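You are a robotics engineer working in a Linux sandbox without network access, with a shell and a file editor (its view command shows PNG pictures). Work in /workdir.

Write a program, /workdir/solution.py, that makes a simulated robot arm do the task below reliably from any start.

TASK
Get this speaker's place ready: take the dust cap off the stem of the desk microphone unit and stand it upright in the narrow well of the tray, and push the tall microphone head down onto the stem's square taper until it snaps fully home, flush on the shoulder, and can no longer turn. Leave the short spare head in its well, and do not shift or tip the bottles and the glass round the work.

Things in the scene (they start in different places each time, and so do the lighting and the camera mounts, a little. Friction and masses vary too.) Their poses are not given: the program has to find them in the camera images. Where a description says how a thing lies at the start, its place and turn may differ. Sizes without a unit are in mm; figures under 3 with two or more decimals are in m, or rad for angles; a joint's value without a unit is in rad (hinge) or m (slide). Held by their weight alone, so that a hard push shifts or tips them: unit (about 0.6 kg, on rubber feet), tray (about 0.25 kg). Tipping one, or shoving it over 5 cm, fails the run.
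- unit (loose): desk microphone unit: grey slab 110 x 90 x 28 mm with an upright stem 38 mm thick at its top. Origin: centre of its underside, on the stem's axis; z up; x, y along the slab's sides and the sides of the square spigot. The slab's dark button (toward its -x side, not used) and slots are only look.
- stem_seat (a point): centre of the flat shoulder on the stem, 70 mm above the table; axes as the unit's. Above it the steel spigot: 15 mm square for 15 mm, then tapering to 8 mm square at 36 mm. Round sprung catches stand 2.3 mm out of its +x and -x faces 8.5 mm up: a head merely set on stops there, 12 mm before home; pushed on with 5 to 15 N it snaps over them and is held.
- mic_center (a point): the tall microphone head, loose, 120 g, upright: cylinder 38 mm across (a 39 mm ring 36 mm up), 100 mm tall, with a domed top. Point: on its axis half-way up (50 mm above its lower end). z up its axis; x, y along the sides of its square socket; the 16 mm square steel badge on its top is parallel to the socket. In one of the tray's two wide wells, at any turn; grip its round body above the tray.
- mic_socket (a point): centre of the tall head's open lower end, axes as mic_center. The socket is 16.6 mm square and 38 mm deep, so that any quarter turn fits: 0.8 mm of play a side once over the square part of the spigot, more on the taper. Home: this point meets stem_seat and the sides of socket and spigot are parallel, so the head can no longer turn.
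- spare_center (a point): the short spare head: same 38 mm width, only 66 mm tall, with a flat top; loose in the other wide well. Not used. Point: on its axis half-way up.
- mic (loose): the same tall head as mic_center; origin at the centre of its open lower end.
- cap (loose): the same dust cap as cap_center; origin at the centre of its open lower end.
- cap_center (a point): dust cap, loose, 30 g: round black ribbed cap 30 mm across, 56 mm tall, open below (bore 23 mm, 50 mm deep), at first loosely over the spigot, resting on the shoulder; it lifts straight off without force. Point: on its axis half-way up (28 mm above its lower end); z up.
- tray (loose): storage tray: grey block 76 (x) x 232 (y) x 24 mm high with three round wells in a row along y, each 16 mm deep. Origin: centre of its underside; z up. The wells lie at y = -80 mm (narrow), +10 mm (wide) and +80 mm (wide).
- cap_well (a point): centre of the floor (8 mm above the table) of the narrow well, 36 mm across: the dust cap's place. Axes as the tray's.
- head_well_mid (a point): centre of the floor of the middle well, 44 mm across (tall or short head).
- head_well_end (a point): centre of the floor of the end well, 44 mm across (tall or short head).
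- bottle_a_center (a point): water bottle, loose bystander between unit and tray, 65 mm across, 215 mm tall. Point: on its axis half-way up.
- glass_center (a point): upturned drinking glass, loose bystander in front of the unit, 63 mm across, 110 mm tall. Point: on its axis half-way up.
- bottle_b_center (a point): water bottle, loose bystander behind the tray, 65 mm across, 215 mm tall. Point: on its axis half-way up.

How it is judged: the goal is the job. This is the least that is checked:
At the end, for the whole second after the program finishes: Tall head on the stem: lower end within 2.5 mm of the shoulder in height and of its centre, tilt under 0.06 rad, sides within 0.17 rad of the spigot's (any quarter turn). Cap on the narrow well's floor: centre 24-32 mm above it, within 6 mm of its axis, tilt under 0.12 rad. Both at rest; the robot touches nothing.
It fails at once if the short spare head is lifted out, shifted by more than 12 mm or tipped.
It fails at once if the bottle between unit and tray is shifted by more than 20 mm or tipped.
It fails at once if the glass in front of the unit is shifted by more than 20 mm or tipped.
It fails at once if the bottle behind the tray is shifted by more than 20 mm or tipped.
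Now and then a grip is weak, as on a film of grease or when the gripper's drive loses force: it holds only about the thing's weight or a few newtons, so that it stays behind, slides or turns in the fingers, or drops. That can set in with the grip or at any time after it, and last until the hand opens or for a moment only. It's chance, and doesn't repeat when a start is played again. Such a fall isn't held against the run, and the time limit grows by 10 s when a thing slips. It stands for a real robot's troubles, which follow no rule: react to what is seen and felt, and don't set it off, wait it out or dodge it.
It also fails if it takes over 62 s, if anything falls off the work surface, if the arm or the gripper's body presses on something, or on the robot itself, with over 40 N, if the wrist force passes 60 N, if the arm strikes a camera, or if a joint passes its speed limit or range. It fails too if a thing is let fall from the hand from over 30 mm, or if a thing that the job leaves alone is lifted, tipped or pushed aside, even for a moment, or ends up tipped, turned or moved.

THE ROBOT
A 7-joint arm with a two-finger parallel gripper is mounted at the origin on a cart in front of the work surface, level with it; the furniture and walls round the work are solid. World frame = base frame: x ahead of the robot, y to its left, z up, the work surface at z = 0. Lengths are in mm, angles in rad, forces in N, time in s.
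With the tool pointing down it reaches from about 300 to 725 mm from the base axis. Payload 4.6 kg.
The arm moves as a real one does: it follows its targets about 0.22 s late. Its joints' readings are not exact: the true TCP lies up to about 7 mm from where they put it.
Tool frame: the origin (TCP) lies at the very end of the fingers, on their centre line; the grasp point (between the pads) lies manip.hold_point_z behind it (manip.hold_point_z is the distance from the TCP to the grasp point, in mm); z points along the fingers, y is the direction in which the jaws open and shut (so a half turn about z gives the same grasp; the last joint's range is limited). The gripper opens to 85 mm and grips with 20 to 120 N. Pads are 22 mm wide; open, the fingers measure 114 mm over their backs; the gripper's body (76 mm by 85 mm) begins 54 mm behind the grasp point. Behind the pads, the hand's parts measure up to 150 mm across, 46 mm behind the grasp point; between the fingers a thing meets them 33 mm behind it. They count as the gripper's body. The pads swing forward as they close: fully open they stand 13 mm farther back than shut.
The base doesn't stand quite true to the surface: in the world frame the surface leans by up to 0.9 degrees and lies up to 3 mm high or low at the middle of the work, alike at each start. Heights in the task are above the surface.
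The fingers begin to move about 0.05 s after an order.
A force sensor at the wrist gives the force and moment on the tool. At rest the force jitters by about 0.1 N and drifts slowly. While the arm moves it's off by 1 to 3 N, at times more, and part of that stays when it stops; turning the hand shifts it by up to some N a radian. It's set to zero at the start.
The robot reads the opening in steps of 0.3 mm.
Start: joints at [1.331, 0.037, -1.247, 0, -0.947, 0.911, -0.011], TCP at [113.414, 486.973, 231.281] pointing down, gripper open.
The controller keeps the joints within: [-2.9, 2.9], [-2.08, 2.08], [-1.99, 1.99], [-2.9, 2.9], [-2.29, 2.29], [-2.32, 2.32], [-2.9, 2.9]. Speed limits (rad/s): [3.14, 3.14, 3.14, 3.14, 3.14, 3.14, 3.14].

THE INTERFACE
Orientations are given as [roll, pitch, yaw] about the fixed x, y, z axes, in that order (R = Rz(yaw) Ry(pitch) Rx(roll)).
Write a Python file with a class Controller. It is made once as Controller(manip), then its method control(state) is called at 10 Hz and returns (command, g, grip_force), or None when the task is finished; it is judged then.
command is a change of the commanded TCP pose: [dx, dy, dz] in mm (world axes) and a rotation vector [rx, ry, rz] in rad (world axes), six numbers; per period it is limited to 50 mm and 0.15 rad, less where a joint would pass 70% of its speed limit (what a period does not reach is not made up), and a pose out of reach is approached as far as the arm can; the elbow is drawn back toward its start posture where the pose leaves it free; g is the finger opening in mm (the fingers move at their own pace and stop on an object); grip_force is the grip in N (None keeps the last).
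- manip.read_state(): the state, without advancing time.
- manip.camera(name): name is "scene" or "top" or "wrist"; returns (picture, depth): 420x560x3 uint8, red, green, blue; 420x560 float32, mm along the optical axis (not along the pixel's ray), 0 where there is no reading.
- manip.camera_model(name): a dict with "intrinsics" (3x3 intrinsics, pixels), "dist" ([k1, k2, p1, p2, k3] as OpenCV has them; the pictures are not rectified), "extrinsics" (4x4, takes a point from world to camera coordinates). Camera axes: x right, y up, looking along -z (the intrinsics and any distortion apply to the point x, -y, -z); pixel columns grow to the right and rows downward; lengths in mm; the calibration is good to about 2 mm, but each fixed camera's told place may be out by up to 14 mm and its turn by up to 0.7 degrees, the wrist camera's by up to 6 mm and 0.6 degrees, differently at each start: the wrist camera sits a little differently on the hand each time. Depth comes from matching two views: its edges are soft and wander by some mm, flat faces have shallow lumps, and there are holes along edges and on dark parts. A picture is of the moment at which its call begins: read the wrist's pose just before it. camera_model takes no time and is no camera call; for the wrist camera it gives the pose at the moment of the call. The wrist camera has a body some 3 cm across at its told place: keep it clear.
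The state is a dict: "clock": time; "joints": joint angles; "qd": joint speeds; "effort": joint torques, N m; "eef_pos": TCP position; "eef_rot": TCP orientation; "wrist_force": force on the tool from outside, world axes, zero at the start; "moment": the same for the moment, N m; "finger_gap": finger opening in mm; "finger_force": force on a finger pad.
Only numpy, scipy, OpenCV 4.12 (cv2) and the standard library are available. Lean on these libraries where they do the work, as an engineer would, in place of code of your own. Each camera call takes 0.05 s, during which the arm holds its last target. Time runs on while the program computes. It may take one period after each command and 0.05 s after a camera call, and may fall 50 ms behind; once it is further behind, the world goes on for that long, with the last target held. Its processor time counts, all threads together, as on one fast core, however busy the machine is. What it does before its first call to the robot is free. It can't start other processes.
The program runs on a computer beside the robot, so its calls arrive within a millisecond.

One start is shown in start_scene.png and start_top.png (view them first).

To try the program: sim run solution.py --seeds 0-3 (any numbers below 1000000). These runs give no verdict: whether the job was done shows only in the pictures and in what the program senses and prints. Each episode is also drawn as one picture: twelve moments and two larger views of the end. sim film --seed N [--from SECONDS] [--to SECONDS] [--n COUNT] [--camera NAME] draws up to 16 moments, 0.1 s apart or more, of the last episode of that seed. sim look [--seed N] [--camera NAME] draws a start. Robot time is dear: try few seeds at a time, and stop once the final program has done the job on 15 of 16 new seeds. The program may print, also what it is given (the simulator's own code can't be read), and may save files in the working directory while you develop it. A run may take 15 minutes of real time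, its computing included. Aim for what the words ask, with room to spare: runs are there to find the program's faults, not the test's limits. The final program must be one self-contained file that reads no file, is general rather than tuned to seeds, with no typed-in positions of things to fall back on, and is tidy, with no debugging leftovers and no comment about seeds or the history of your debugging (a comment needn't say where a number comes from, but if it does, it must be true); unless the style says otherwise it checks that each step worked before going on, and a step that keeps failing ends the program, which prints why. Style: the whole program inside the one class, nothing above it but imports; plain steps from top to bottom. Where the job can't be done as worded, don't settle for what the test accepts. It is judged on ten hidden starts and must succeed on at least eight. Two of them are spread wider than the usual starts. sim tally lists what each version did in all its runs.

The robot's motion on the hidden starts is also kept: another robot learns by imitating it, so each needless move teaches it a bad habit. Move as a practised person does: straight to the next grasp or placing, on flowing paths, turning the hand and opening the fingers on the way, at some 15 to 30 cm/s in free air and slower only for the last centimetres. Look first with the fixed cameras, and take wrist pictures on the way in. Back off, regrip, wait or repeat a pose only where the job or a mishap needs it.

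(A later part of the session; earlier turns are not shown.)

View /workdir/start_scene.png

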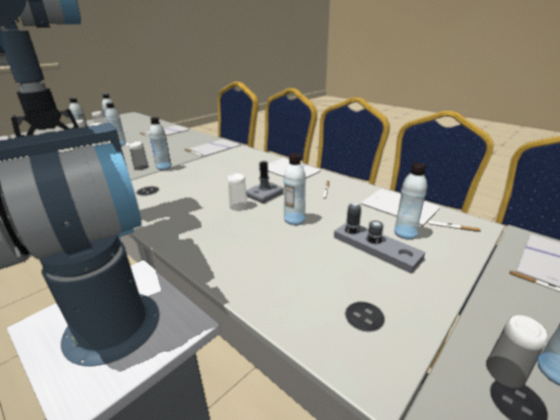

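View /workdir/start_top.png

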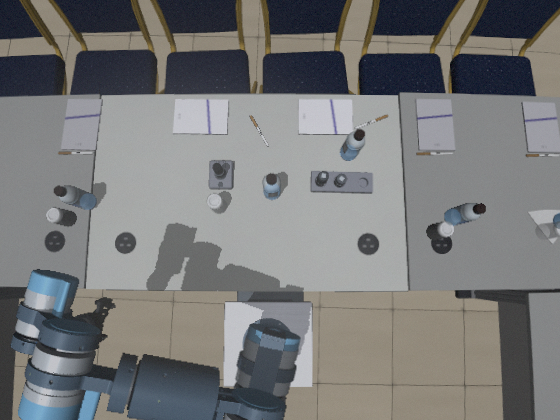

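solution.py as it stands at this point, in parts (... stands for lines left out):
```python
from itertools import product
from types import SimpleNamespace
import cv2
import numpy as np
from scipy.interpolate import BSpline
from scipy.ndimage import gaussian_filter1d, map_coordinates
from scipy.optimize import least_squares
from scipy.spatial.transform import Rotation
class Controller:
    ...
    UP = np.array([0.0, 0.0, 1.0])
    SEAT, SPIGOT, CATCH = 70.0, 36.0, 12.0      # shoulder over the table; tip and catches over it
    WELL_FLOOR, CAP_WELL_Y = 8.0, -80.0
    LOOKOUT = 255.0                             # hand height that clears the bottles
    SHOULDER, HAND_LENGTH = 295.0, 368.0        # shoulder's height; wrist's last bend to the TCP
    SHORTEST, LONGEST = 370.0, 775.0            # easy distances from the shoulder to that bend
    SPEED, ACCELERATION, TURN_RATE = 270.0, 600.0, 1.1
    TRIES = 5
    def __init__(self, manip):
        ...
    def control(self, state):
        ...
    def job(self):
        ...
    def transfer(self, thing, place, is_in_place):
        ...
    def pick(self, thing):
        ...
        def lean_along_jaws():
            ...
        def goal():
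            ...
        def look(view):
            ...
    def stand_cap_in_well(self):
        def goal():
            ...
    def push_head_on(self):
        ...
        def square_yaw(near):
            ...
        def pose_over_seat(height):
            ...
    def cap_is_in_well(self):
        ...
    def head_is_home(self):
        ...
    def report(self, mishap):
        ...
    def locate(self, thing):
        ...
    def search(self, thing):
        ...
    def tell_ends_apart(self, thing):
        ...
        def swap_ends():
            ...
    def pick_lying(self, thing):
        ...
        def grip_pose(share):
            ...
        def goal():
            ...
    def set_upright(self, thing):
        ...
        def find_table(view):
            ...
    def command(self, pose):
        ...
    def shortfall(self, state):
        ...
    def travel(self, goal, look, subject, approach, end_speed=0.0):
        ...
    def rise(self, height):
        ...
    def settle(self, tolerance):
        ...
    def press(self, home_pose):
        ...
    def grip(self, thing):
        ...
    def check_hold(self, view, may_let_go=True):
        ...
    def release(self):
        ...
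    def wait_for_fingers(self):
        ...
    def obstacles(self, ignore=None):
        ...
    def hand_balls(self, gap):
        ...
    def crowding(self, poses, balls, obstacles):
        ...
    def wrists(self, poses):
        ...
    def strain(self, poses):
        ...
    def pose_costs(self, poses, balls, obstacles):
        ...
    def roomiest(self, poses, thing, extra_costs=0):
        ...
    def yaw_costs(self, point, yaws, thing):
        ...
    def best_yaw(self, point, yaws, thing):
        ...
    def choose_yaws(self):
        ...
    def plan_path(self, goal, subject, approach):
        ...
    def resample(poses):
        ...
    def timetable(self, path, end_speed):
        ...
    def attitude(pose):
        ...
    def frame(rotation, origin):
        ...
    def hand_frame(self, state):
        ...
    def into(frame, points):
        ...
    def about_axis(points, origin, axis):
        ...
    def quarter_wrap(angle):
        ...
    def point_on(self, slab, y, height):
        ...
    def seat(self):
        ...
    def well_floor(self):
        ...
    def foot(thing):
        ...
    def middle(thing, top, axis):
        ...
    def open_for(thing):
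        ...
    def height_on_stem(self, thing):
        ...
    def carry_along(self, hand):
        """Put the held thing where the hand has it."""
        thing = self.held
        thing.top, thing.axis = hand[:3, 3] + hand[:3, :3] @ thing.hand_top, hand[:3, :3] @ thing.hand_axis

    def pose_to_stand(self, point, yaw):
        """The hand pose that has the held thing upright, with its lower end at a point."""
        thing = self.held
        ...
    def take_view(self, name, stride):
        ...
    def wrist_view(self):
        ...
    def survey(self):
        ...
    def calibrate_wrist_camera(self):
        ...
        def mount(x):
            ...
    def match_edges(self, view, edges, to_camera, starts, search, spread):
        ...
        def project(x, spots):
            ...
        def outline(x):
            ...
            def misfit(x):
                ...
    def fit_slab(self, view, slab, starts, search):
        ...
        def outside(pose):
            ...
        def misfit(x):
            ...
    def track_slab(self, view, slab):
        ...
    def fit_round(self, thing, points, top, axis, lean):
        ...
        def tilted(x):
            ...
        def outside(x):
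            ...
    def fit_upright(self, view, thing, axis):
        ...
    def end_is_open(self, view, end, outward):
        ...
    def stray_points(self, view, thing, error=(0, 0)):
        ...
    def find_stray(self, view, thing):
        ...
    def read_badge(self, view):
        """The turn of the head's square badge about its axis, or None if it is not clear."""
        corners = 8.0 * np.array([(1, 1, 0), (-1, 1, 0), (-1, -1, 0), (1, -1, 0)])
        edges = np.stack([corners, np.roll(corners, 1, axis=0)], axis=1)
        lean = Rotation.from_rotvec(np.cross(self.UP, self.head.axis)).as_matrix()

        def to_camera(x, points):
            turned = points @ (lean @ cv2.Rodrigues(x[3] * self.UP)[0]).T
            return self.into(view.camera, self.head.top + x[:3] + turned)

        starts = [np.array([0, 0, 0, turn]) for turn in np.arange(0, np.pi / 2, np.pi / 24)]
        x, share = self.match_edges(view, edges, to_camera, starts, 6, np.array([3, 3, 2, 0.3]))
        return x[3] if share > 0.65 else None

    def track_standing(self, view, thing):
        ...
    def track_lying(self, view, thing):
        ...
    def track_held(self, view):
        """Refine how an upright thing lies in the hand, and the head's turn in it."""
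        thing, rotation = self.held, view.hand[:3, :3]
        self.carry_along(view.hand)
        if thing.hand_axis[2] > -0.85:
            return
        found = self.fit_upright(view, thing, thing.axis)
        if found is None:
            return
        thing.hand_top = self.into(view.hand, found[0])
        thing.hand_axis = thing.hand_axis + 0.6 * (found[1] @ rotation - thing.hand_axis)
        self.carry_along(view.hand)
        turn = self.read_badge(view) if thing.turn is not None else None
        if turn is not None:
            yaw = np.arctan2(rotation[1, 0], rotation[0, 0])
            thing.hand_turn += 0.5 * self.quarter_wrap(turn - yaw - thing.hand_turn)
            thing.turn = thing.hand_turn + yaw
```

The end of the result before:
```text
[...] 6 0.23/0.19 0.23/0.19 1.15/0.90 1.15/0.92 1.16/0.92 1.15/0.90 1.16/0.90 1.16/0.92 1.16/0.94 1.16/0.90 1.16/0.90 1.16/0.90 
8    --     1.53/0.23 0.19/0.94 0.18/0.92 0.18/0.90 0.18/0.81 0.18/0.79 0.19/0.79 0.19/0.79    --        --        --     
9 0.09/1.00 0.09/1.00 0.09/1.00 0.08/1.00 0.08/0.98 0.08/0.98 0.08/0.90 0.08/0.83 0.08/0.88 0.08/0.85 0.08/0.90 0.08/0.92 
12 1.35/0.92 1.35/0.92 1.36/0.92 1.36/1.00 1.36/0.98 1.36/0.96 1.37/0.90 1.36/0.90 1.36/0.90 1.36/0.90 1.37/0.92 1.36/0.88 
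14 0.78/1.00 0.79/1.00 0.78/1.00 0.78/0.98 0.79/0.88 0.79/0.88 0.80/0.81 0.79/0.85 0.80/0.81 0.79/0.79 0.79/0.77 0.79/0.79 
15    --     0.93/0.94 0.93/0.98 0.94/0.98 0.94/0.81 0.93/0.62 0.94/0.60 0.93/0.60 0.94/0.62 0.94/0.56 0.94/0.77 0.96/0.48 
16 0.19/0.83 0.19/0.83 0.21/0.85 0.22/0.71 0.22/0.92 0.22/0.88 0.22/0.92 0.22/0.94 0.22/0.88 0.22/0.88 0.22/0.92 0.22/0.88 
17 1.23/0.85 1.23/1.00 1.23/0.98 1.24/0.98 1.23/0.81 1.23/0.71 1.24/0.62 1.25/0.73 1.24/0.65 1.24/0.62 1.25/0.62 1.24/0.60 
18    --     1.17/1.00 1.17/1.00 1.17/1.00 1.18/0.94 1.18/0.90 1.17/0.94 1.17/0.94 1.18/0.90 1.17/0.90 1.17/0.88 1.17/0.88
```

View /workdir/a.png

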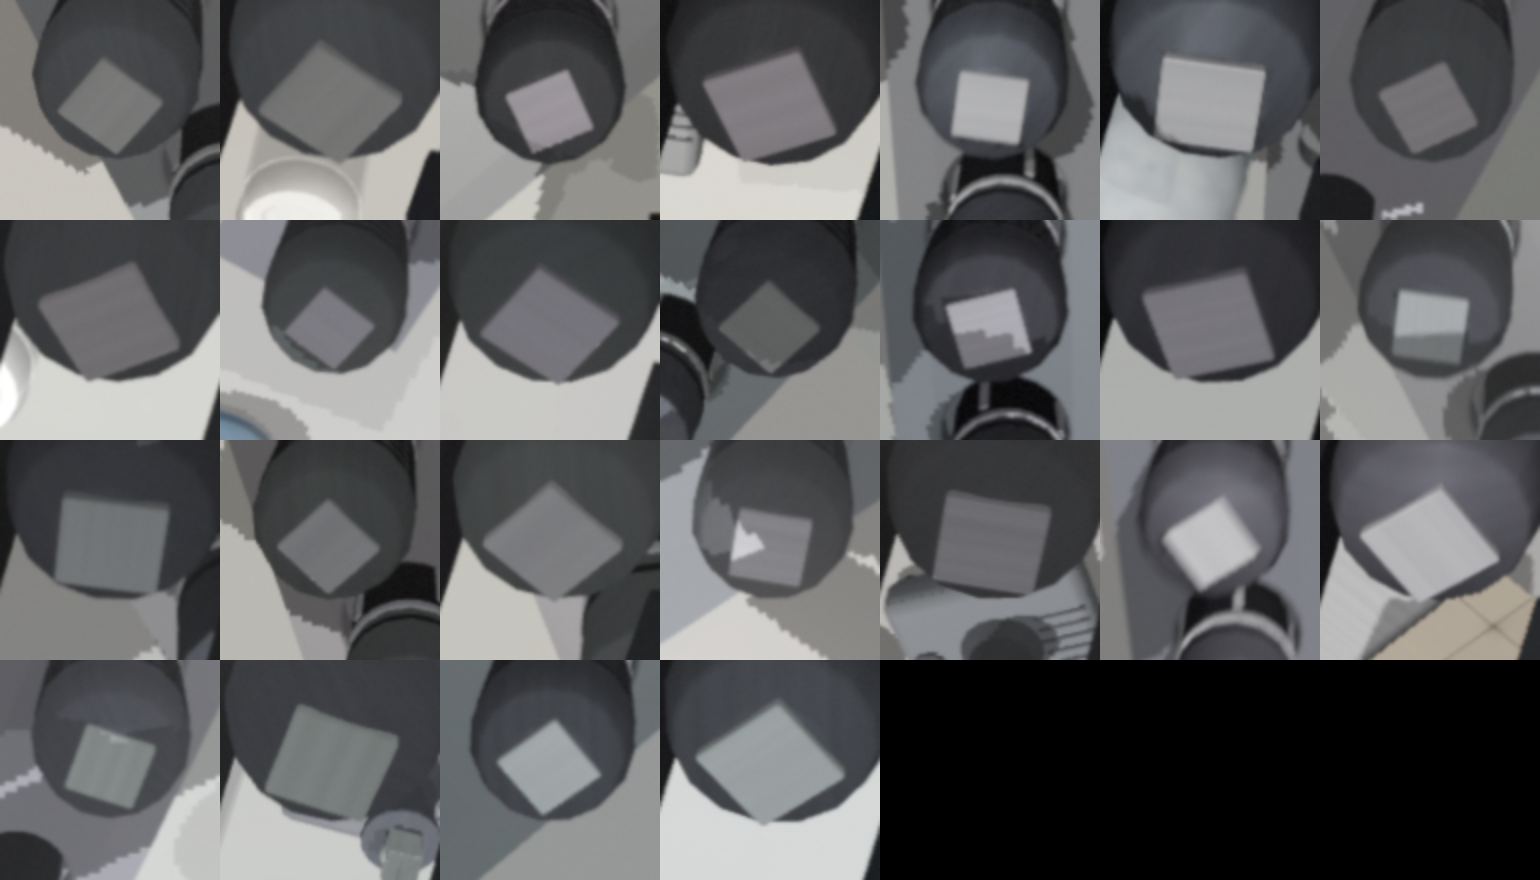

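```bash
cd /workdir; python3 - <<'E'
s=open('solution.py').read()
def rep(a,b):
    global s
    assert s.count(a)==1,a
    s=s.replace(a,b)
rep("if share > 0.65 else None","if share > 0.5 else None")
rep('''hand[:3, :3] @ thing.hand_axis

''','''hand[:3, :3] @ thing.hand_axis
        if thing.turn is not None:
            thing.turn = thing.hand_turn + np.arctan2(hand[1, 0], hand[0, 0])

''')
rep('''            yaw = np.arctan2(rotation[1, 0], rotation[0, 0])
            thing.hand_turn += 0.5 * self.quarter_wrap(turn - yaw - thing.hand_turn)
            thing.turn = thing.hand_turn + yaw
''','''            thing.hand_turn += 0.5 * self.quarter_wrap(turn - thing.turn)
''')
open('solution.py','w').write(s)
E
sed -n 1,440p solution.py
```

```bash
cd /workdir; sed -n '441,640p' solution.py; wc -l solution.py; awk 'length>120' solution.py
```

```text
from itertools import product
from types import SimpleNamespace

import cv2
import numpy as np
from scipy.interpolate import BSpline
from scipy.ndimage import gaussian_filter1d, map_coordinates
from scipy.optimize import least_squares
from scipy.spatial.transform import Rotation


class Controller:
    """Moves the dust cap from the stem to the tray, then snaps the tall head onto the stem.

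    Lengths are in mm. A hand pose is [x, y, z, yaw, pitch], pitch being about the jaws' direction
    (0: pointing down). A slab's pose is [x, y, table height there, yaw].
    Steps that take time are generators that yield one command per control period.
    """

    UP = np.array([0.0, 0.0, 1.0])
    SEAT, SPIGOT, CATCH = 70.0, 36.0, 12.0      # shoulder over the table; tip and catches over it
    WELL_FLOOR, CAP_WELL_Y = 8.0, -80.0
    LOOKOUT = 255.0                             # hand height that clears the bottles
    SHOULDER, HAND_LENGTH = 295.0, 368.0        # shoulder's height; wrist's last bend to the TCP
    SHORTEST, LONGEST = 370.0, 775.0            # easy distances from the shoulder to that bend
    SPEED, ACCELERATION, TURN_RATE = 270.0, 600.0, 1.1
    TRIES = 5

    def __init__(self, manip):
        cv2.setNumThreads(1)
        self.manip = manip
        self.cap = SimpleNamespace(name="cap", radius=15.0, length=56.0, grip_depth=31.0, force=30.0,
                                   outline=[(0, 0), (15, 0), (15, -56), (0, -56)], axis=self.UP, turn=None)
        self.head = SimpleNamespace(name="head", radius=19.0, length=100.0, grip_depth=37.0, force=38.0,
                                    outline=[(0, 0), (7.6, 0), (16, -7.1), (19, -15.5), (19, -100), (0, -100)],
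                                    axis=self.UP, turn=None)
        self.unit = SimpleNamespace(half=np.array([55.0, 45.0]), height=26.0)
        self.tray = SimpleNamespace(half=np.array([38.0, 116.0]), height=24.0)
        self.held = None
        self.opening, self.force = 85.0, 20.0
        self.rest_force, self.sent = np.zeros(3), []
        self.mount_fix = np.eye(4)
        self.rays = {}
        knots = np.r_[0, 0, 0, np.linspace(0, 1, 4), 1, 1, 1]
        self.arc_basis = BSpline(knots, np.eye(6), 3)(np.linspace(0, 1, 61))
        self.steps = self.job()

    def control(self, state):
        self.state = state
        try:
            return next(self.steps, None)
        except RuntimeError as reason:
            print("Stopped:", reason)
            return None

    # ------------------------------------------------------------------ the job

    def job(self):
        self.target = np.r_[self.state["eef_pos"], self.state["eef_rot"][2], 0.0]
        self.survey()
        self.calibrate_wrist_camera()
        self.choose_yaws()

        yield from self.transfer(self.cap, self.stand_cap_in_well, self.cap_is_in_well)
        yield from self.transfer(self.head, self.push_head_on, self.head_is_home)
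        yield from self.rise(self.head.grip_depth + 30)
        yield from self.settle(15)
        print("Done: the cap stands in its well and the head is home.")

    def transfer(self, thing, place, is_in_place):
        """Pick a thing, place it and look at the result; after a mishap go on from where it is."""
        for _ in range(self.TRIES):
            if self.held or (yield from self.pick(thing)):
                yield from place()
            if self.held:
                yield from self.rise(40)
                continue
            yield from self.locate(thing)
            if is_in_place():
                return
            self.report(f"the {thing.name} is not in its place yet")
        raise RuntimeError(f"the {thing.name} is not in its place after {self.TRIES} tries")

    def pick(self, thing):
        """Go to a standing thing, looking on the way in, and grip it. True if it is held."""
        def lean_along_jaws():
            """The closing jaws right a leaning thing about its foot, so they are centred on that."""
            jaws = np.array([np.sin(thing.grip_yaw), -np.cos(thing.grip_yaw), 0])
            lean = thing.axis @ jaws
            return thing.length * lean * np.clip(abs(lean) / 0.04 - 1, 0, 1) * jaws

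        def goal():
            return np.r_[thing.top - lean_along_jaws() - thing.grip_depth * self.UP, thing.grip_yaw, 0]

        def look(view):
            if thing.base is not None:
                self.track_slab(view, thing.base)
            self.track_standing(view, thing)
            self.opening = max(self.opening, min(self.open_for(thing) + 2 * np.linalg.norm(lean_along_jaws()), 85))

        self.opening, thing.seen = self.open_for(thing), False
        if not (yield from self.travel(goal, look, thing, approach=thing.grip_depth + 25)):
            return False
        if not thing.seen or (thing is self.head and thing.turn is None):
            return self.report(f"the {thing.name} was not seen clearly")
        return (yield from self.grip(thing))

    def stand_cap_in_well(self):
        def goal():
            return self.pose_to_stand(self.well_floor() + 0.5 * self.UP, self.well_yaw)

        if (yield from self.travel(goal, lambda view: self.track_slab(view, self.tray), self.tray, approach=45)):
            yield from self.settle(1.5)
            self.cap.base = self.tray
            yield from self.release()

    def push_head_on(self):
        head = self.head

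        def square_yaw(near):
            return near + self.quarter_wrap(self.unit.pose[3] - head.hand_turn - near)

        def pose_over_seat(height):
            return self.pose_to_stand(self.seat() + height * self.unit.up, square_yaw(yaw))

        yaw = square_yaw(self.target[3])
        if self.height_on_stem(head) > self.CATCH + 3 or abs(yaw - self.target[3]) > 0.12:
            yaw = self.best_yaw(pose_over_seat(0)[:3], yaw + np.pi / 2 * np.arange(-3, 4), head)
            if not (yield from self.travel(lambda: pose_over_seat(self.SPIGOT + 6),
                                           lambda view: self.track_slab(view, self.unit),
                                           self.unit, approach=25, end_speed=45)):
                return
        yield from self.press(lambda: pose_over_seat(0))
        if self.held and self.height_on_stem(head) < self.SPIGOT - 8:
            head.base = self.unit
            head.grip_yaw = self.target[3]
            yield from self.release()

    def cap_is_in_well(self):
        off = self.foot(self.cap) - self.well_floor()
        return np.hypot(*off[:2]) < 5 and abs(off[2]) < 3.5 and self.cap.axis[2] > np.cos(0.1)

    def head_is_home(self):
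        return self.height_on_stem(self.head) < 2.5

    def report(self, mishap):
        print(f"{self.state['clock']:.1f} s: {mishap}")
        return False

    # ------------------------------------------------------------------ after a fall

    def locate(self, thing):
        """See where a thing is that has left the hand. If it fell, find it and stand it up."""
        for _ in range(self.TRIES):
            view = self.wrist_view()
            if thing.base is not None:
                self.track_slab(view, thing.base)
            if self.track_standing(view, thing):
                break
            thing.base = thing.turn = thing.grip_yaw = None
            thing.top, thing.axis = yield from self.search(thing)
            if thing.axis[2] > 0.95:
                break
            yield from self.tell_ends_apart(thing)
            if (yield from self.pick_lying(thing)):
                yield from self.set_upright(thing)
        else:
            raise RuntimeError(f"the fallen {thing.name} could not be stood up")
        if self.height_on_stem(thing) < self.SPIGOT:
            thing.base = self.unit
        if thing.grip_yaw is None:
            thing.grip_yaw = self.best_yaw(thing.top - thing.grip_depth * self.UP, np.arange(-3.2, 3.2, 0.1), thing)

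    def search(self, thing):
        """Look from above until a fallen thing is seen at rest. Returns an end's centre and its axis."""
        yield from self.rise(max(self.LOOKOUT - self.target[2], 0))
        points = None
        for _ in range(3):
            last = None
            for _ in range(25):
                yield self.command(self.target)
                found = self.find_stray(self.wrist_view(), thing)
                if found is None and last is None:
                    break
                if found and last and np.linalg.norm(self.middle(thing, *found) - self.middle(thing, *last)) < 2:
                    return found
                last = found
            if points is not None:
                raise RuntimeError(f"the fallen {thing.name} is upside down, or too hemmed in to be made out")
            points = self.stray_points(self.take_view("top", 1), thing, self.survey_error)
            if points is not None:
                spot = points[:, :2].mean(axis=0)
                bearing, reach = np.arctan2(spot[1], spot[0]), np.clip(np.hypot(*spot), 330, 700)
            else:       # the arm may be hiding it from the top camera
                bearing, reach = np.arctan2(self.target[1], self.target[0]), 450
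                bearing -= np.copysign(0.8, bearing)
            vantage = np.array([reach * np.cos(bearing), reach * np.sin(bearing), self.LOOKOUT,
                                np.clip(self.target[3], bearing - 2, bearing + 2), 0])
            yield from self.travel(lambda: vantage, None, thing, approach=0)
            yield from self.settle(5)
        raise RuntimeError(f"the fallen {thing.name} cannot be found")

    def tell_ends_apart(self, thing):
        """Look aslant at one end of a lying thing, to tell its closed top from its open lower end."""
        def swap_ends():
            thing.top, thing.axis = thing.top - thing.length * thing.axis, -thing.axis

        middle = self.middle(thing, thing.top, thing.axis)
        vantages = np.array([[*(middle + height * self.UP + aside * way * [1, 1, 0]), np.arctan2(way[1], way[0]), pitch]
                             for way in (thing.axis, -thing.axis)
                             for height, aside, pitch in ((70, 55, 0.2), (140, 90, 0.15), (235, 100, 0.05))])
        vantage = vantages[self.roomiest(vantages, thing)]
        yield from self.travel(lambda: vantage, None, thing, approach=0)
        yield from self.settle(5)
        view = self.wrist_view()
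        if thing.axis @ (view.camera[:3, 3] - middle) < 0:
            swap_ends()
        self.track_lying(view, thing)
        if self.end_is_open(view, thing.top, thing.axis):
            swap_ends()
            self.track_lying(view, thing)
        if thing.axis[2] < -0.3:
            raise RuntimeError(f"the fallen {thing.name} is upside down")

    def pick_lying(self, thing):
        """Grip a lying thing near its top, the hand leaning that way by a share of the thing's tilt."""
        def grip_pose(share):
            pitch = share * np.arccos(thing.axis[2])
            heading = np.sign(share) * thing.axis
            pose = np.r_[thing.top - 0.32 * thing.length * thing.axis, np.arctan2(heading[1], heading[0]), pitch]
            past_axis = (thing.radius - 3 - 11 * abs(np.sin(pitch))) / np.cos(pitch)    # pads 3 mm off the table
            pose[:3] += self.attitude(pose).apply([0, 0, past_axis])
            return pose

        def goal():
            pose = grip_pose(shares[best])
            pose[3] = poses[best, 3] + self.quarter_wrap(pose[3] - poses[best, 3])
            return pose

        shares = np.array([0.5, -0.5, 0.38, -0.4, 0.25])
        poses = np.array([grip_pose(share) for share in shares])
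        best = self.roomiest(poses, thing, 4 * (0.5 - abs(shares)))
        return ((yield from self.travel(goal, lambda view: self.track_lying(view, thing), thing, approach=60))
                and (yield from self.grip(thing)))

    def set_upright(self, thing):
        """Lean the hand the other way and stand the held thing on a free spot of the table."""
        obstacles = self.obstacles(thing)
        spots = np.r_[thing.top[:2], self.unit.pose[2]] + np.mgrid[-160:161:80, -160:161:80, 0:1].reshape(3, -1).T
        options = [(spot, yaw) for spot in spots if spot[0] > 340 and np.hypot(*spot[:2]) < 660
                   and (np.linalg.norm(obstacles[:, :2] - spot[:2], axis=1) - obstacles[:, 2]).min() > 55
                   for yaw in np.arange(-3, 3.1, 0.5)]
        if not options:
            raise RuntimeError(f"there is no free spot for the fallen {thing.name}")
        spot, yaw = options[self.roomiest(np.array([self.pose_to_stand(*option) for option in options]), thing)]

        def find_table(view):
            spot[2] = view.plane @ [*spot[:2], 1] + 1

        if (yield from self.travel(lambda: self.pose_to_stand(spot, yaw), find_table, thing, approach=40)):
            yield from self.settle(1)
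        if self.held:
            if self.state["eef_pos"][2] - self.pose_to_stand(spot, yaw)[2] > 15:
                raise RuntimeError(f"the fallen {thing.name} could not be set down")
            yield from self.release()
            yield from self.rise(thing.grip_depth + 15)

    # ------------------------------------------------------------------ moving

    def command(self, pose):
        """One period's command, which takes the commanded pose to the given one."""
        state = self.manip.read_state()
        turn = self.attitude(pose) * self.attitude(self.target).inv()
        step = np.r_[pose[:3] - self.target[:3], turn.as_rotvec()]
        share = 1 / max(1, np.linalg.norm(step[:3]) / 48, np.linalg.norm(step[3:]) / 0.148)
        step = share * step + self.shortfall(state)
        self.target = self.target + share * (pose - self.target)
        self.sent = self.sent[-9:] + [(state["clock"], step)]
        return step, self.opening, self.force

    def shortfall(self, state):
        """What the arm has left undone of earlier commands, beyond its usual lag, in free air."""
        pending = sum((step * min(np.exp((0.15 - state["clock"] + then) / 0.117), 1) for then, step in self.sent),
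                      np.zeros(6))
        attitude = Rotation.from_rotvec(pending[3:]) * Rotation.from_euler("xyz", state["eef_rot"])
        short = np.r_[self.target[:3] - state["eef_pos"] - pending[:3],
                      (self.attitude(self.target) * attitude.inv()).as_rotvec()]
        size = np.linalg.norm(short[:3]) + 150 * np.linalg.norm(short[3:])
        usual = 2.5 + 0.1 * (np.linalg.norm(pending[:3]) + 150 * np.linalg.norm(pending[3:]))
        if size < usual or np.linalg.norm(state["wrist_force"] - self.rest_force) > 5:
            return np.zeros(6)
        if size > 80:
            raise RuntimeError("the arm does not follow its path")
        return short * min(0.8, 10 / size)

    def travel(self, goal, look, subject, approach, end_speed=0.0):
        """Fly round the obstacles to goal(), which look(view) refines on the way in.

        False if the held thing slips or the hand meets something.
        """
        planned = goal()
        path = self.plan_path(planned, subject, approach)
        times = self.timetable(path, end_speed)
        start = self.manip.read_state()["clock"]
        shift, most = np.zeros(5), np.array([10, 10, 10, 0.05, 0.05])
        while True:
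            hand = self.state["eef_pos"]
            looking = look and np.linalg.norm(hand[:2] - goal()[:2]) < 110 and hand[2] - goal()[2] < 240
            if looking or self.held:
                view = self.wrist_view()
                if self.held and not (yield from self.check_hold(view)):
                    return False
                if looking:
                    look(view)
            load = self.state["wrist_force"] - self.rest_force
            if np.linalg.norm(load) < 8:
                self.rest_force = self.rest_force + 0.3 * load
            elif np.linalg.norm(load) > 14 and np.linalg.norm(hand - path[0, :3]) > 5:
                yield self.command(np.r_[hand + 3 * load / np.linalg.norm(load), self.target[3:]])
                return self.report("the hand met something on its way")

            now = self.manip.read_state()["clock"] + 0.1 - start
            if np.linalg.norm(hand - path[0, :3]) > 50 or now > times[-1] / 2:
                shift += np.clip((goal() - planned - shift) * (0.6 if now < times[-1] else 1), -most, most)
            yield self.command(np.array([np.interp(now, times, column) for column in path.T]) + shift)
            if now >= times[-1] and np.allclose(self.target, goal(), atol=0.01):
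                return True

    def rise(self, height):
        path = self.target + np.outer(np.linspace(0, height, 30), [0, 0, 1, 0, 0])
        times = self.timetable(path, 0.0)
        for now in np.arange(0.1, times[-1] + 0.1, 0.1):
            yield self.command(np.array([np.interp(now, times, column) for column in path.T]))

    def settle(self, tolerance):
        """Let the arm catch up with its target."""
        for _ in range(8):
            if np.linalg.norm(self.state["eef_pos"] - self.target[:3]) < tolerance:
                return
            yield self.command(self.target)

    def press(self, home_pose):
        """Push the held head down the spigot, giving way sideways, until it meets a firm stop or slides."""
        head, home, give = self.head, home_pose(), np.zeros(2)
        depth = head.hand_top[2]
        self.force = head.force
        while self.target[2] > home[2] - 5:
            load = self.state["wrist_force"] - self.rest_force
            at_catches = 4 < self.state["eef_pos"][2] - home[2] < self.CATCH + 4
            if load[2] > (26 if at_catches else 10):
                break
            period, above = 0.1, self.target[2] - home[2]
            if above > 0:
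                period = 0.15
                if not (yield from self.check_hold(self.wrist_view(), may_let_go=False)):
                    return
                if depth - head.hand_top[2] > 3.5:
                    head.force = min(head.force + 15, 70)
                    self.report("the head slides in the fingers")
                    break
                if head.hand_top[2] - depth > 1.5:
                    depth, home[2] = head.hand_top[2], home_pose()[2]
            give += np.clip(0.04 * np.sign(load[:2]) * np.maximum(abs(load[:2]) - 1.5, 0), -0.3, 0.3)
            speed = np.interp(above, [1, 8, self.CATCH + 2, self.SPIGOT], [8, 20, 25, 45])
            yield self.command(np.r_[home[:2] + give, self.target[2] - speed * period, home[3:]])
        yield self.command(np.r_[self.target[:2], self.state["eef_pos"][2] + 0.5, self.target[3:]])
        self.carry_along(self.hand_frame(self.state))

    def grip(self, thing):
        """Close the fingers on a thing. True if they stop at its width."""
        yield from self.settle(2.5)
        self.opening, self.force = 0.0, thing.force
        yield from self.wait_for_fingers()
        if abs(self.state["finger_gap"] - 2 * thing.radius) > 4:
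            self.opening = self.open_for(thing)
            yield from self.wait_for_fingers()
            return self.report(f"the fingers missed the {thing.name}")
        hand = self.hand_frame(self.state)
        self.held = thing
        thing.hand_top, thing.hand_axis = self.into(hand, thing.top) * [1, 0, 1], thing.axis @ hand[:3, :3]
        thing.gripped_top, thing.gripped_depth = thing.top, thing.hand_top[2]
        if thing.turn is not None:
            thing.hand_turn = thing.turn - self.target[3]
        return True

    def check_hold(self, view, may_let_go=True):
        """Watch and feel the held thing. False, with the hand opened, if it is lost or stays behind."""
        thing = self.held
        self.track_held(view)
        from_rest = thing.top - thing.gripped_top
        over_rest = np.hypot(*from_rest[:2]) < 8
        if view.gap < 2 * thing.radius - 6:
            self.report(f"the {thing.name} slipped from the fingers")
        elif self.state["finger_force"] > 5 and thing.hand_top[2] - thing.gripped_depth < 3:
            return True
        elif may_let_go and over_rest and from_rest[2] < 6:
            self.report(f"the grip on the {thing.name} is weak")
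        else:
            self.force = 80.0
            return True
        self.held, self.opening = None, self.open_for(thing)
        if over_rest:
            thing.top = thing.gripped_top
            yield self.command(np.r_[self.state["eef_pos"] + 15 * self.UP, self.target[3:]])
        yield from self.wait_for_fingers()
        return False

    def release(self):
        self.carry_along(self.hand_frame(self.state))
        self.held, self.opening = None, self.open_for(self.held)
        yield from self.wait_for_fingers()

    def wait_for_fingers(self):
        yield self.command(self.target)
        for _ in range(15):
            gap = self.state["finger_gap"]
            yield self.command(self.target)
            if abs(self.state["finger_gap"] - gap) < 0.5 or abs(self.state["finger_gap"] - self.opening) < 6:
                return

    # ------------------------------------------------------------------ planning

    def obstacles(self, ignore=None):
        """Upright cylinders [x, y, radius, top, wanted clearance] that stand for the things."""
        table = self.unit.pose[2]
        rows = [[*(xy + self.survey_error), radius, table + top, 28]
                for xy, radius, top in self.bystanders]
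        rows.append([*self.point_on(self.tray, self.spare_y, 0)[:2], 22, table + 74, 14])
        rows += [[*self.point_on(self.tray, y, 0)[:2], 43, table + 24, 6] for y in range(-80, 81, 40)]
        rows.append([*self.unit.pose[:2], 65, table + 28, 6])
        if ignore is not self.unit and getattr(ignore, "base", None) is not self.unit:
            rows.append([*self.unit.pose[:2], 19, table + self.SEAT + self.SPIGOT, 14])
        rows += [[*thing.top[:2], thing.radius, thing.top[2], 14] for thing in (self.cap, self.head)
                 if thing is not self.held and thing is not ignore]
        return np.array(rows)

    def hand_balls(self, gap):
        """Balls [x, y, z, radius], in the tool frame, that cover the hand, the wrist and its camera."""
        finger = [(gap / 2 + 6, -14, 13), (gap / 2 + 8, -34, 14), (gap / 4 + 32, -50, 19),
                  (54, -68, 22), (42, -92, 24)]
```

```text
        balls = [(0, side * y, z, radius) for side in (-1, 1) for y, z, radius in finger]
        balls += [(0, 0, z, 49) for z in (-110, -150, -190, -230)] + [(0, 0, -self.HAND_LENGTH, 138)]
        return np.array(balls + [(83, 14, -142, 27), (55, 8, -142, 22)], float)

    def crowding(self, poses, balls, obstacles):
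        """For each hand pose, by how much the balls fall short of the wanted clearance."""
        flat = poses.reshape(-1, 5)
        centres = flat[:, None, :3] + balls[:, :3] @ self.attitude(flat).as_matrix().transpose(0, 2, 1)
        x, y, z = (centres[..., k, None].astype(np.float32) for k in range(3))
        ox, oy, radius, top, wanted = obstacles.T.astype(np.float32)
        out, over = np.sqrt((x - ox) ** 2 + (y - oy) ** 2) - radius, z - top
        distance = np.sqrt(np.maximum(out, 0) ** 2 + np.maximum(over, 0) ** 2) + np.minimum(np.maximum(out, over), 0)
        short = np.maximum((wanted - distance).max(axis=2), self.unit.pose[2] - z[..., 0])
        short = (short + balls[:, 3]).max(axis=1)
        return np.maximum(short, 0).reshape(poses.shape[:-1])

    def wrists(self, poses):
        """Where the wrist's last bend lies from the shoulder, for hand poses."""
        flat = poses.reshape(-1, 5)
        wrists = flat[:, :3] + self.attitude(flat).apply([0, 0, -self.HAND_LENGTH]) - self.SHOULDER * self.UP
        return wrists.reshape(*poses.shape[:-1], 3)

    def strain(self, poses):
        """By how much hand poses stretch or fold the arm beyond its easy range."""
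        reach = np.linalg.norm(self.wrists(poses), axis=-1)
        return np.maximum(reach - self.LONGEST, 0) + 0.3 * np.maximum(self.SHORTEST - reach, 0)

    def pose_costs(self, poses, balls, obstacles):
        """The cost of coming straight down to each pose: crowding, strain and the last joint's twist."""
        columns = poses[:, None] + np.outer([0, 25, 50, 80], [0, 0, 1, 0, 0])
        crowding = self.crowding(columns, balls, obstacles * [1, 1, 1, 1, 1.3]).max(axis=1)
        wrists = self.wrists(poses)
        twist = abs(poses[:, 3] - np.arctan2(wrists[:, 1], wrists[:, 0]))
        return 0.2 * (crowding + self.strain(columns).max(axis=1)) + 0.1 * twist + 200 * np.maximum(twist - 2.4, 0)

    def roomiest(self, poses, thing, extra_costs=0):
        """The index of the best pose for handling a fallen thing, of those in reach that knock nothing over."""
        balls, obstacles = self.hand_balls(self.open_for(thing)), self.obstacles(thing)
        costs = (self.pose_costs(poses, balls, obstacles) + extra_costs + 0.5 * abs(poses[:, 3] - self.target[3])
                 + 0.005 * np.linalg.norm(poses[:, :3] - thing.top, axis=1))
        costs[self.crowding(poses, balls, obstacles[:len(self.bystanders) + 1] * [1, 1, 1, 1, 0]) > 1] = np.inf
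        costs[self.strain(poses) > 20] = np.inf
        if costs.min() > 30:
            raise RuntimeError(f"there is no room to stand the fallen {thing.name} up")
        return costs.argmin()

    def yaw_costs(self, point, yaws, thing):
        obstacles = self.obstacles(thing)
        beside = np.linalg.norm(obstacles[:, :2] - point[:2], axis=1) > 25
        return self.pose_costs(np.array([[*point, yaw, 0] for yaw in yaws]),
                               self.hand_balls(self.open_for(thing)), obstacles[beside])

    def best_yaw(self, point, yaws, thing):
        return yaws[np.argmin(self.yaw_costs(point, yaws, thing) + abs(yaws - self.target[3]))]

    def choose_yaws(self):
        """The hand's yaws at the cap, the well and the head: with room, and with the least turning."""
        cap, head = self.cap, self.head
        well = self.well_floor() + (cap.length - cap.grip_depth) * self.UP
        yaws = np.arange(-3.2, 3.2, 0.1)
        a, b, c = np.ix_(yaws, yaws, yaws)
        at_cap, at_well, at_head = np.ix_(self.yaw_costs(cap.top - cap.grip_depth * self.UP, yaws, cap),
                                          self.yaw_costs(well, yaws, cap),
                                          self.yaw_costs(head.top - head.grip_depth * self.UP, yaws, head))
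        total = at_cap + at_well + at_head + 0.3 * (a - self.target[3]) ** 2 + 0.3 * (b - a) ** 2 + (c - b) ** 2
        cap.grip_yaw, self.well_yaw, head.grip_yaw = yaws[list(np.unravel_index(total.argmin(), total.shape))]

    def plan_path(self, goal, subject, approach):
        """Straight up out of the place, along the shortest clear arc, and straight down to the goal."""
        start, balls = self.target, self.hand_balls(max(self.opening, self.state["finger_gap"]))
        lift = 0.0
        if self.held:
            thing = self.held
            along = np.linspace(thing.radius, thing.length - 0.6 * thing.radius, 3)
            balls = np.vstack([balls, np.c_[thing.hand_top - np.outer(along, thing.hand_axis), [thing.radius] * 3]])
            lift = max(self.SPIGOT + 18 - self.height_on_stem(thing), thing.gripped_top[2] + 42 - thing.top[2], 0)
        for thing in (self.cap, self.head):
            if thing is not self.held and np.linalg.norm(thing.top[:2] - start[:2]) < 30:
                lift = max(lift, thing.top[2] + 10 - start[2])
        first, last = start + [0, 0, lift, 0, 0], goal + [0, 0, approach, 0, 0]
        across = np.array([first[1] - last[1], last[0] - first[0], 0, 0, 0])
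        span = np.linalg.norm(across) + 1e-6
        if span < 15 and abs(goal - start)[3:].sum() < 0.15:
            bend = start if self.held and start[2] < goal[2] else goal
            return self.resample([start, np.r_[bend[:2], max(start[2] - 5, goal[2]), bend[3:]], goal])

        arcs = []
        low = max(first[2] + min(25, lift), last[2] + min(30, span / 4))
        for height, side, steep_up, steep_down in product(low + np.array([8, 30, 55, 80, 110, 140, 175, 210]),
                                                          (0, -50, 50, -100, 100, -160, 160), (0.4, 1), (0.6, 1)):
            points = first + np.outer([0, 0, 1 / 3, 2 / 3, 1, 1], last - first)
            points[2:4] += side * across / span
            points[1:5, 2] = (first[2] + max(min(25, lift), steep_up * (height - first[2])), height, height,
                              last[2] + steep_down * (height - last[2]))
            if lift == 0:
                points[1, :2] += 0.4 * (1 - steep_up) * (points[2, :2] - points[1, :2])
            arcs.append(self.arc_basis @ points)
        arcs = np.array(arcs)
        lengths = np.linalg.norm(np.diff(arcs[..., :3], axis=1), axis=2).sum(axis=1)
        costs = lengths + 0.5 * arcs[..., 2].max(axis=1) + 15 * self.strain(arcs[:, ::4]).max(axis=1)

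        obstacles = self.obstacles(subject)
        if not self.unit.seen:
            obstacles[:, 4] += 20
        best, best_cost = None, np.inf
        for k in np.argsort(costs):
            if costs[k] >= best_cost:
                break
            crowding = self.crowding(arcs[k, ::2], balls, obstacles)
            unavoidable = np.maximum(crowding[0] * np.linspace(1.4, -1, len(crowding)),
                                     crowding[-1] * np.linspace(-1, 1.4, len(crowding)))
            cost = costs[k] + 25 * np.maximum(crowding - np.maximum(unavoidable, 0), 0).max()
            if cost < best_cost:
                best, best_cost = arcs[k], cost
        return self.resample([start, *best, goal])

    @staticmethod
    def resample(poses):
        """The same path in even steps of about 2 mm, a turn of 1 rad counting as 60 mm."""
        poses = np.array(poses)
        along = np.r_[0, np.cumsum(np.linalg.norm(np.diff(poses, axis=0) * [1, 1, 1, 60, 60], axis=1) + 1e-6)]
        even = np.linspace(0, along[-1], int(along[-1] / 2) + 4)
        return np.array([np.interp(even, along, column) for column in poses.T]).T

    def timetable(self, path, end_speed):
        """When to be at each pose of a path: brisk in the open, easing into bends and into the end."""
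        steps = np.diff(path, axis=0)
        lengths = np.linalg.norm(steps * [1, 1, 1, 60, 60], axis=1) + 1e-9
        heading = gaussian_filter1d(steps[:, :3] / lengths[:, None], 4, axis=0)
        bend = np.linalg.norm(np.gradient(heading, axis=0), axis=1) / lengths
        turning = np.linalg.norm(steps[:, 3:], axis=1) / lengths
        along = np.cumsum(lengths) - lengths / 2
        limit = np.minimum.reduce([np.full(len(steps), self.SPEED),
                                   np.sqrt(1.5 * self.ACCELERATION / (bend + 1e-9)),
                                   self.TURN_RATE / (turning + 1e-9),
                                   np.sqrt(2 * self.ACCELERATION * along),
                                   np.sqrt(end_speed ** 2 + 0.7 * self.ACCELERATION * (lengths.sum() - along))])
        speed = np.sqrt((limit ** 2 + 2 * self.ACCELERATION * abs(along[:, None] - along)).min(axis=1))
        return np.r_[0, np.cumsum(lengths / speed)]

    # ------------------------------------------------------------------ geometry

    @staticmethod
    def attitude(pose):
        yaw, pitch = pose[..., 3], pose[..., 4]
        return Rotation.from_euler("xyz", np.stack([np.full_like(yaw, np.pi), pitch, yaw], axis=-1))

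    @staticmethod
    def frame(rotation, origin):
        matrix = np.eye(4)
        matrix[:3, :3], matrix[:3, 3] = rotation.as_matrix(), origin
        return matrix

    def hand_frame(self, state):
        return self.frame(Rotation.from_euler("xyz", state["eef_rot"]), state["eef_pos"])

    @staticmethod
    def into(frame, points):
        return (points - frame[:3, 3]) @ frame[:3, :3]

    @staticmethod
    def about_axis(points, origin, axis):
        """Points' distances from an axis and along it."""
        along = (points - origin) @ axis
        return np.sqrt(np.maximum(np.sum((points - origin) ** 2, axis=1) - along ** 2, 0)), along

    @staticmethod
    def quarter_wrap(angle):
        return (angle + np.pi / 4) % (np.pi / 2) - np.pi / 4

    def point_on(self, slab, y, height):
        """The point at y along a slab's centre line and at a height over the table."""
        return slab.pose[:3] + y * np.array([-np.sin(slab.pose[3]), np.cos(slab.pose[3]), 0]) + height * slab.up

    def seat(self):
        return self.point_on(self.unit, 0, self.SEAT)

    def well_floor(self):
        return self.point_on(self.tray, self.CAP_WELL_Y, self.WELL_FLOOR)

    @staticmethod
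    def foot(thing):
        return thing.top - thing.length * thing.axis

    @staticmethod
    def middle(thing, top, axis):
        return top - thing.length / 2 * axis

    @staticmethod
    def open_for(thing):
        return 2 * thing.radius + 22

    def height_on_stem(self, thing):
        """How far an upright thing's lower end is above the shoulder; infinite if it is not over the stem."""
        off = self.foot(thing) - self.seat()
        return off[2] if np.hypot(*off[:2]) < 7 else np.inf

    def carry_along(self, hand):
        """Put the held thing where the hand has it."""
        thing = self.held
988 solution.py
            pixels = np.dstack(np.meshgrid(np.arange(0.0, depth.shape[1], stride), np.arange(0.0, depth.shape[0], stride)))
            flat = cv2.undistortPoints(pixels.reshape(-1, 1, 2), model["intrinsics"], model["dist"]).reshape(pixels.shape)
                          + abs(np.linalg.norm(pair[0].xy - pair[1].xy) - 70) - 40 * (pair[0].on_slab + pair[1].on_slab))
        near = np.linalg.norm(view.points[..., :2] - starts[:, :2].mean(axis=0), axis=2) < np.hypot(*slab.half) + search + 60
        count, labels = cv2.connectedComponents(cv2.morphologyEx(stray.astype(np.uint8), cv2.MORPH_OPEN, np.ones((3, 3))))
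        if found is None or abs(found[0][2] - thing.top[2]) > 16 or found[0] @ view.up - view.plane[2] < thing.length - 5:
```

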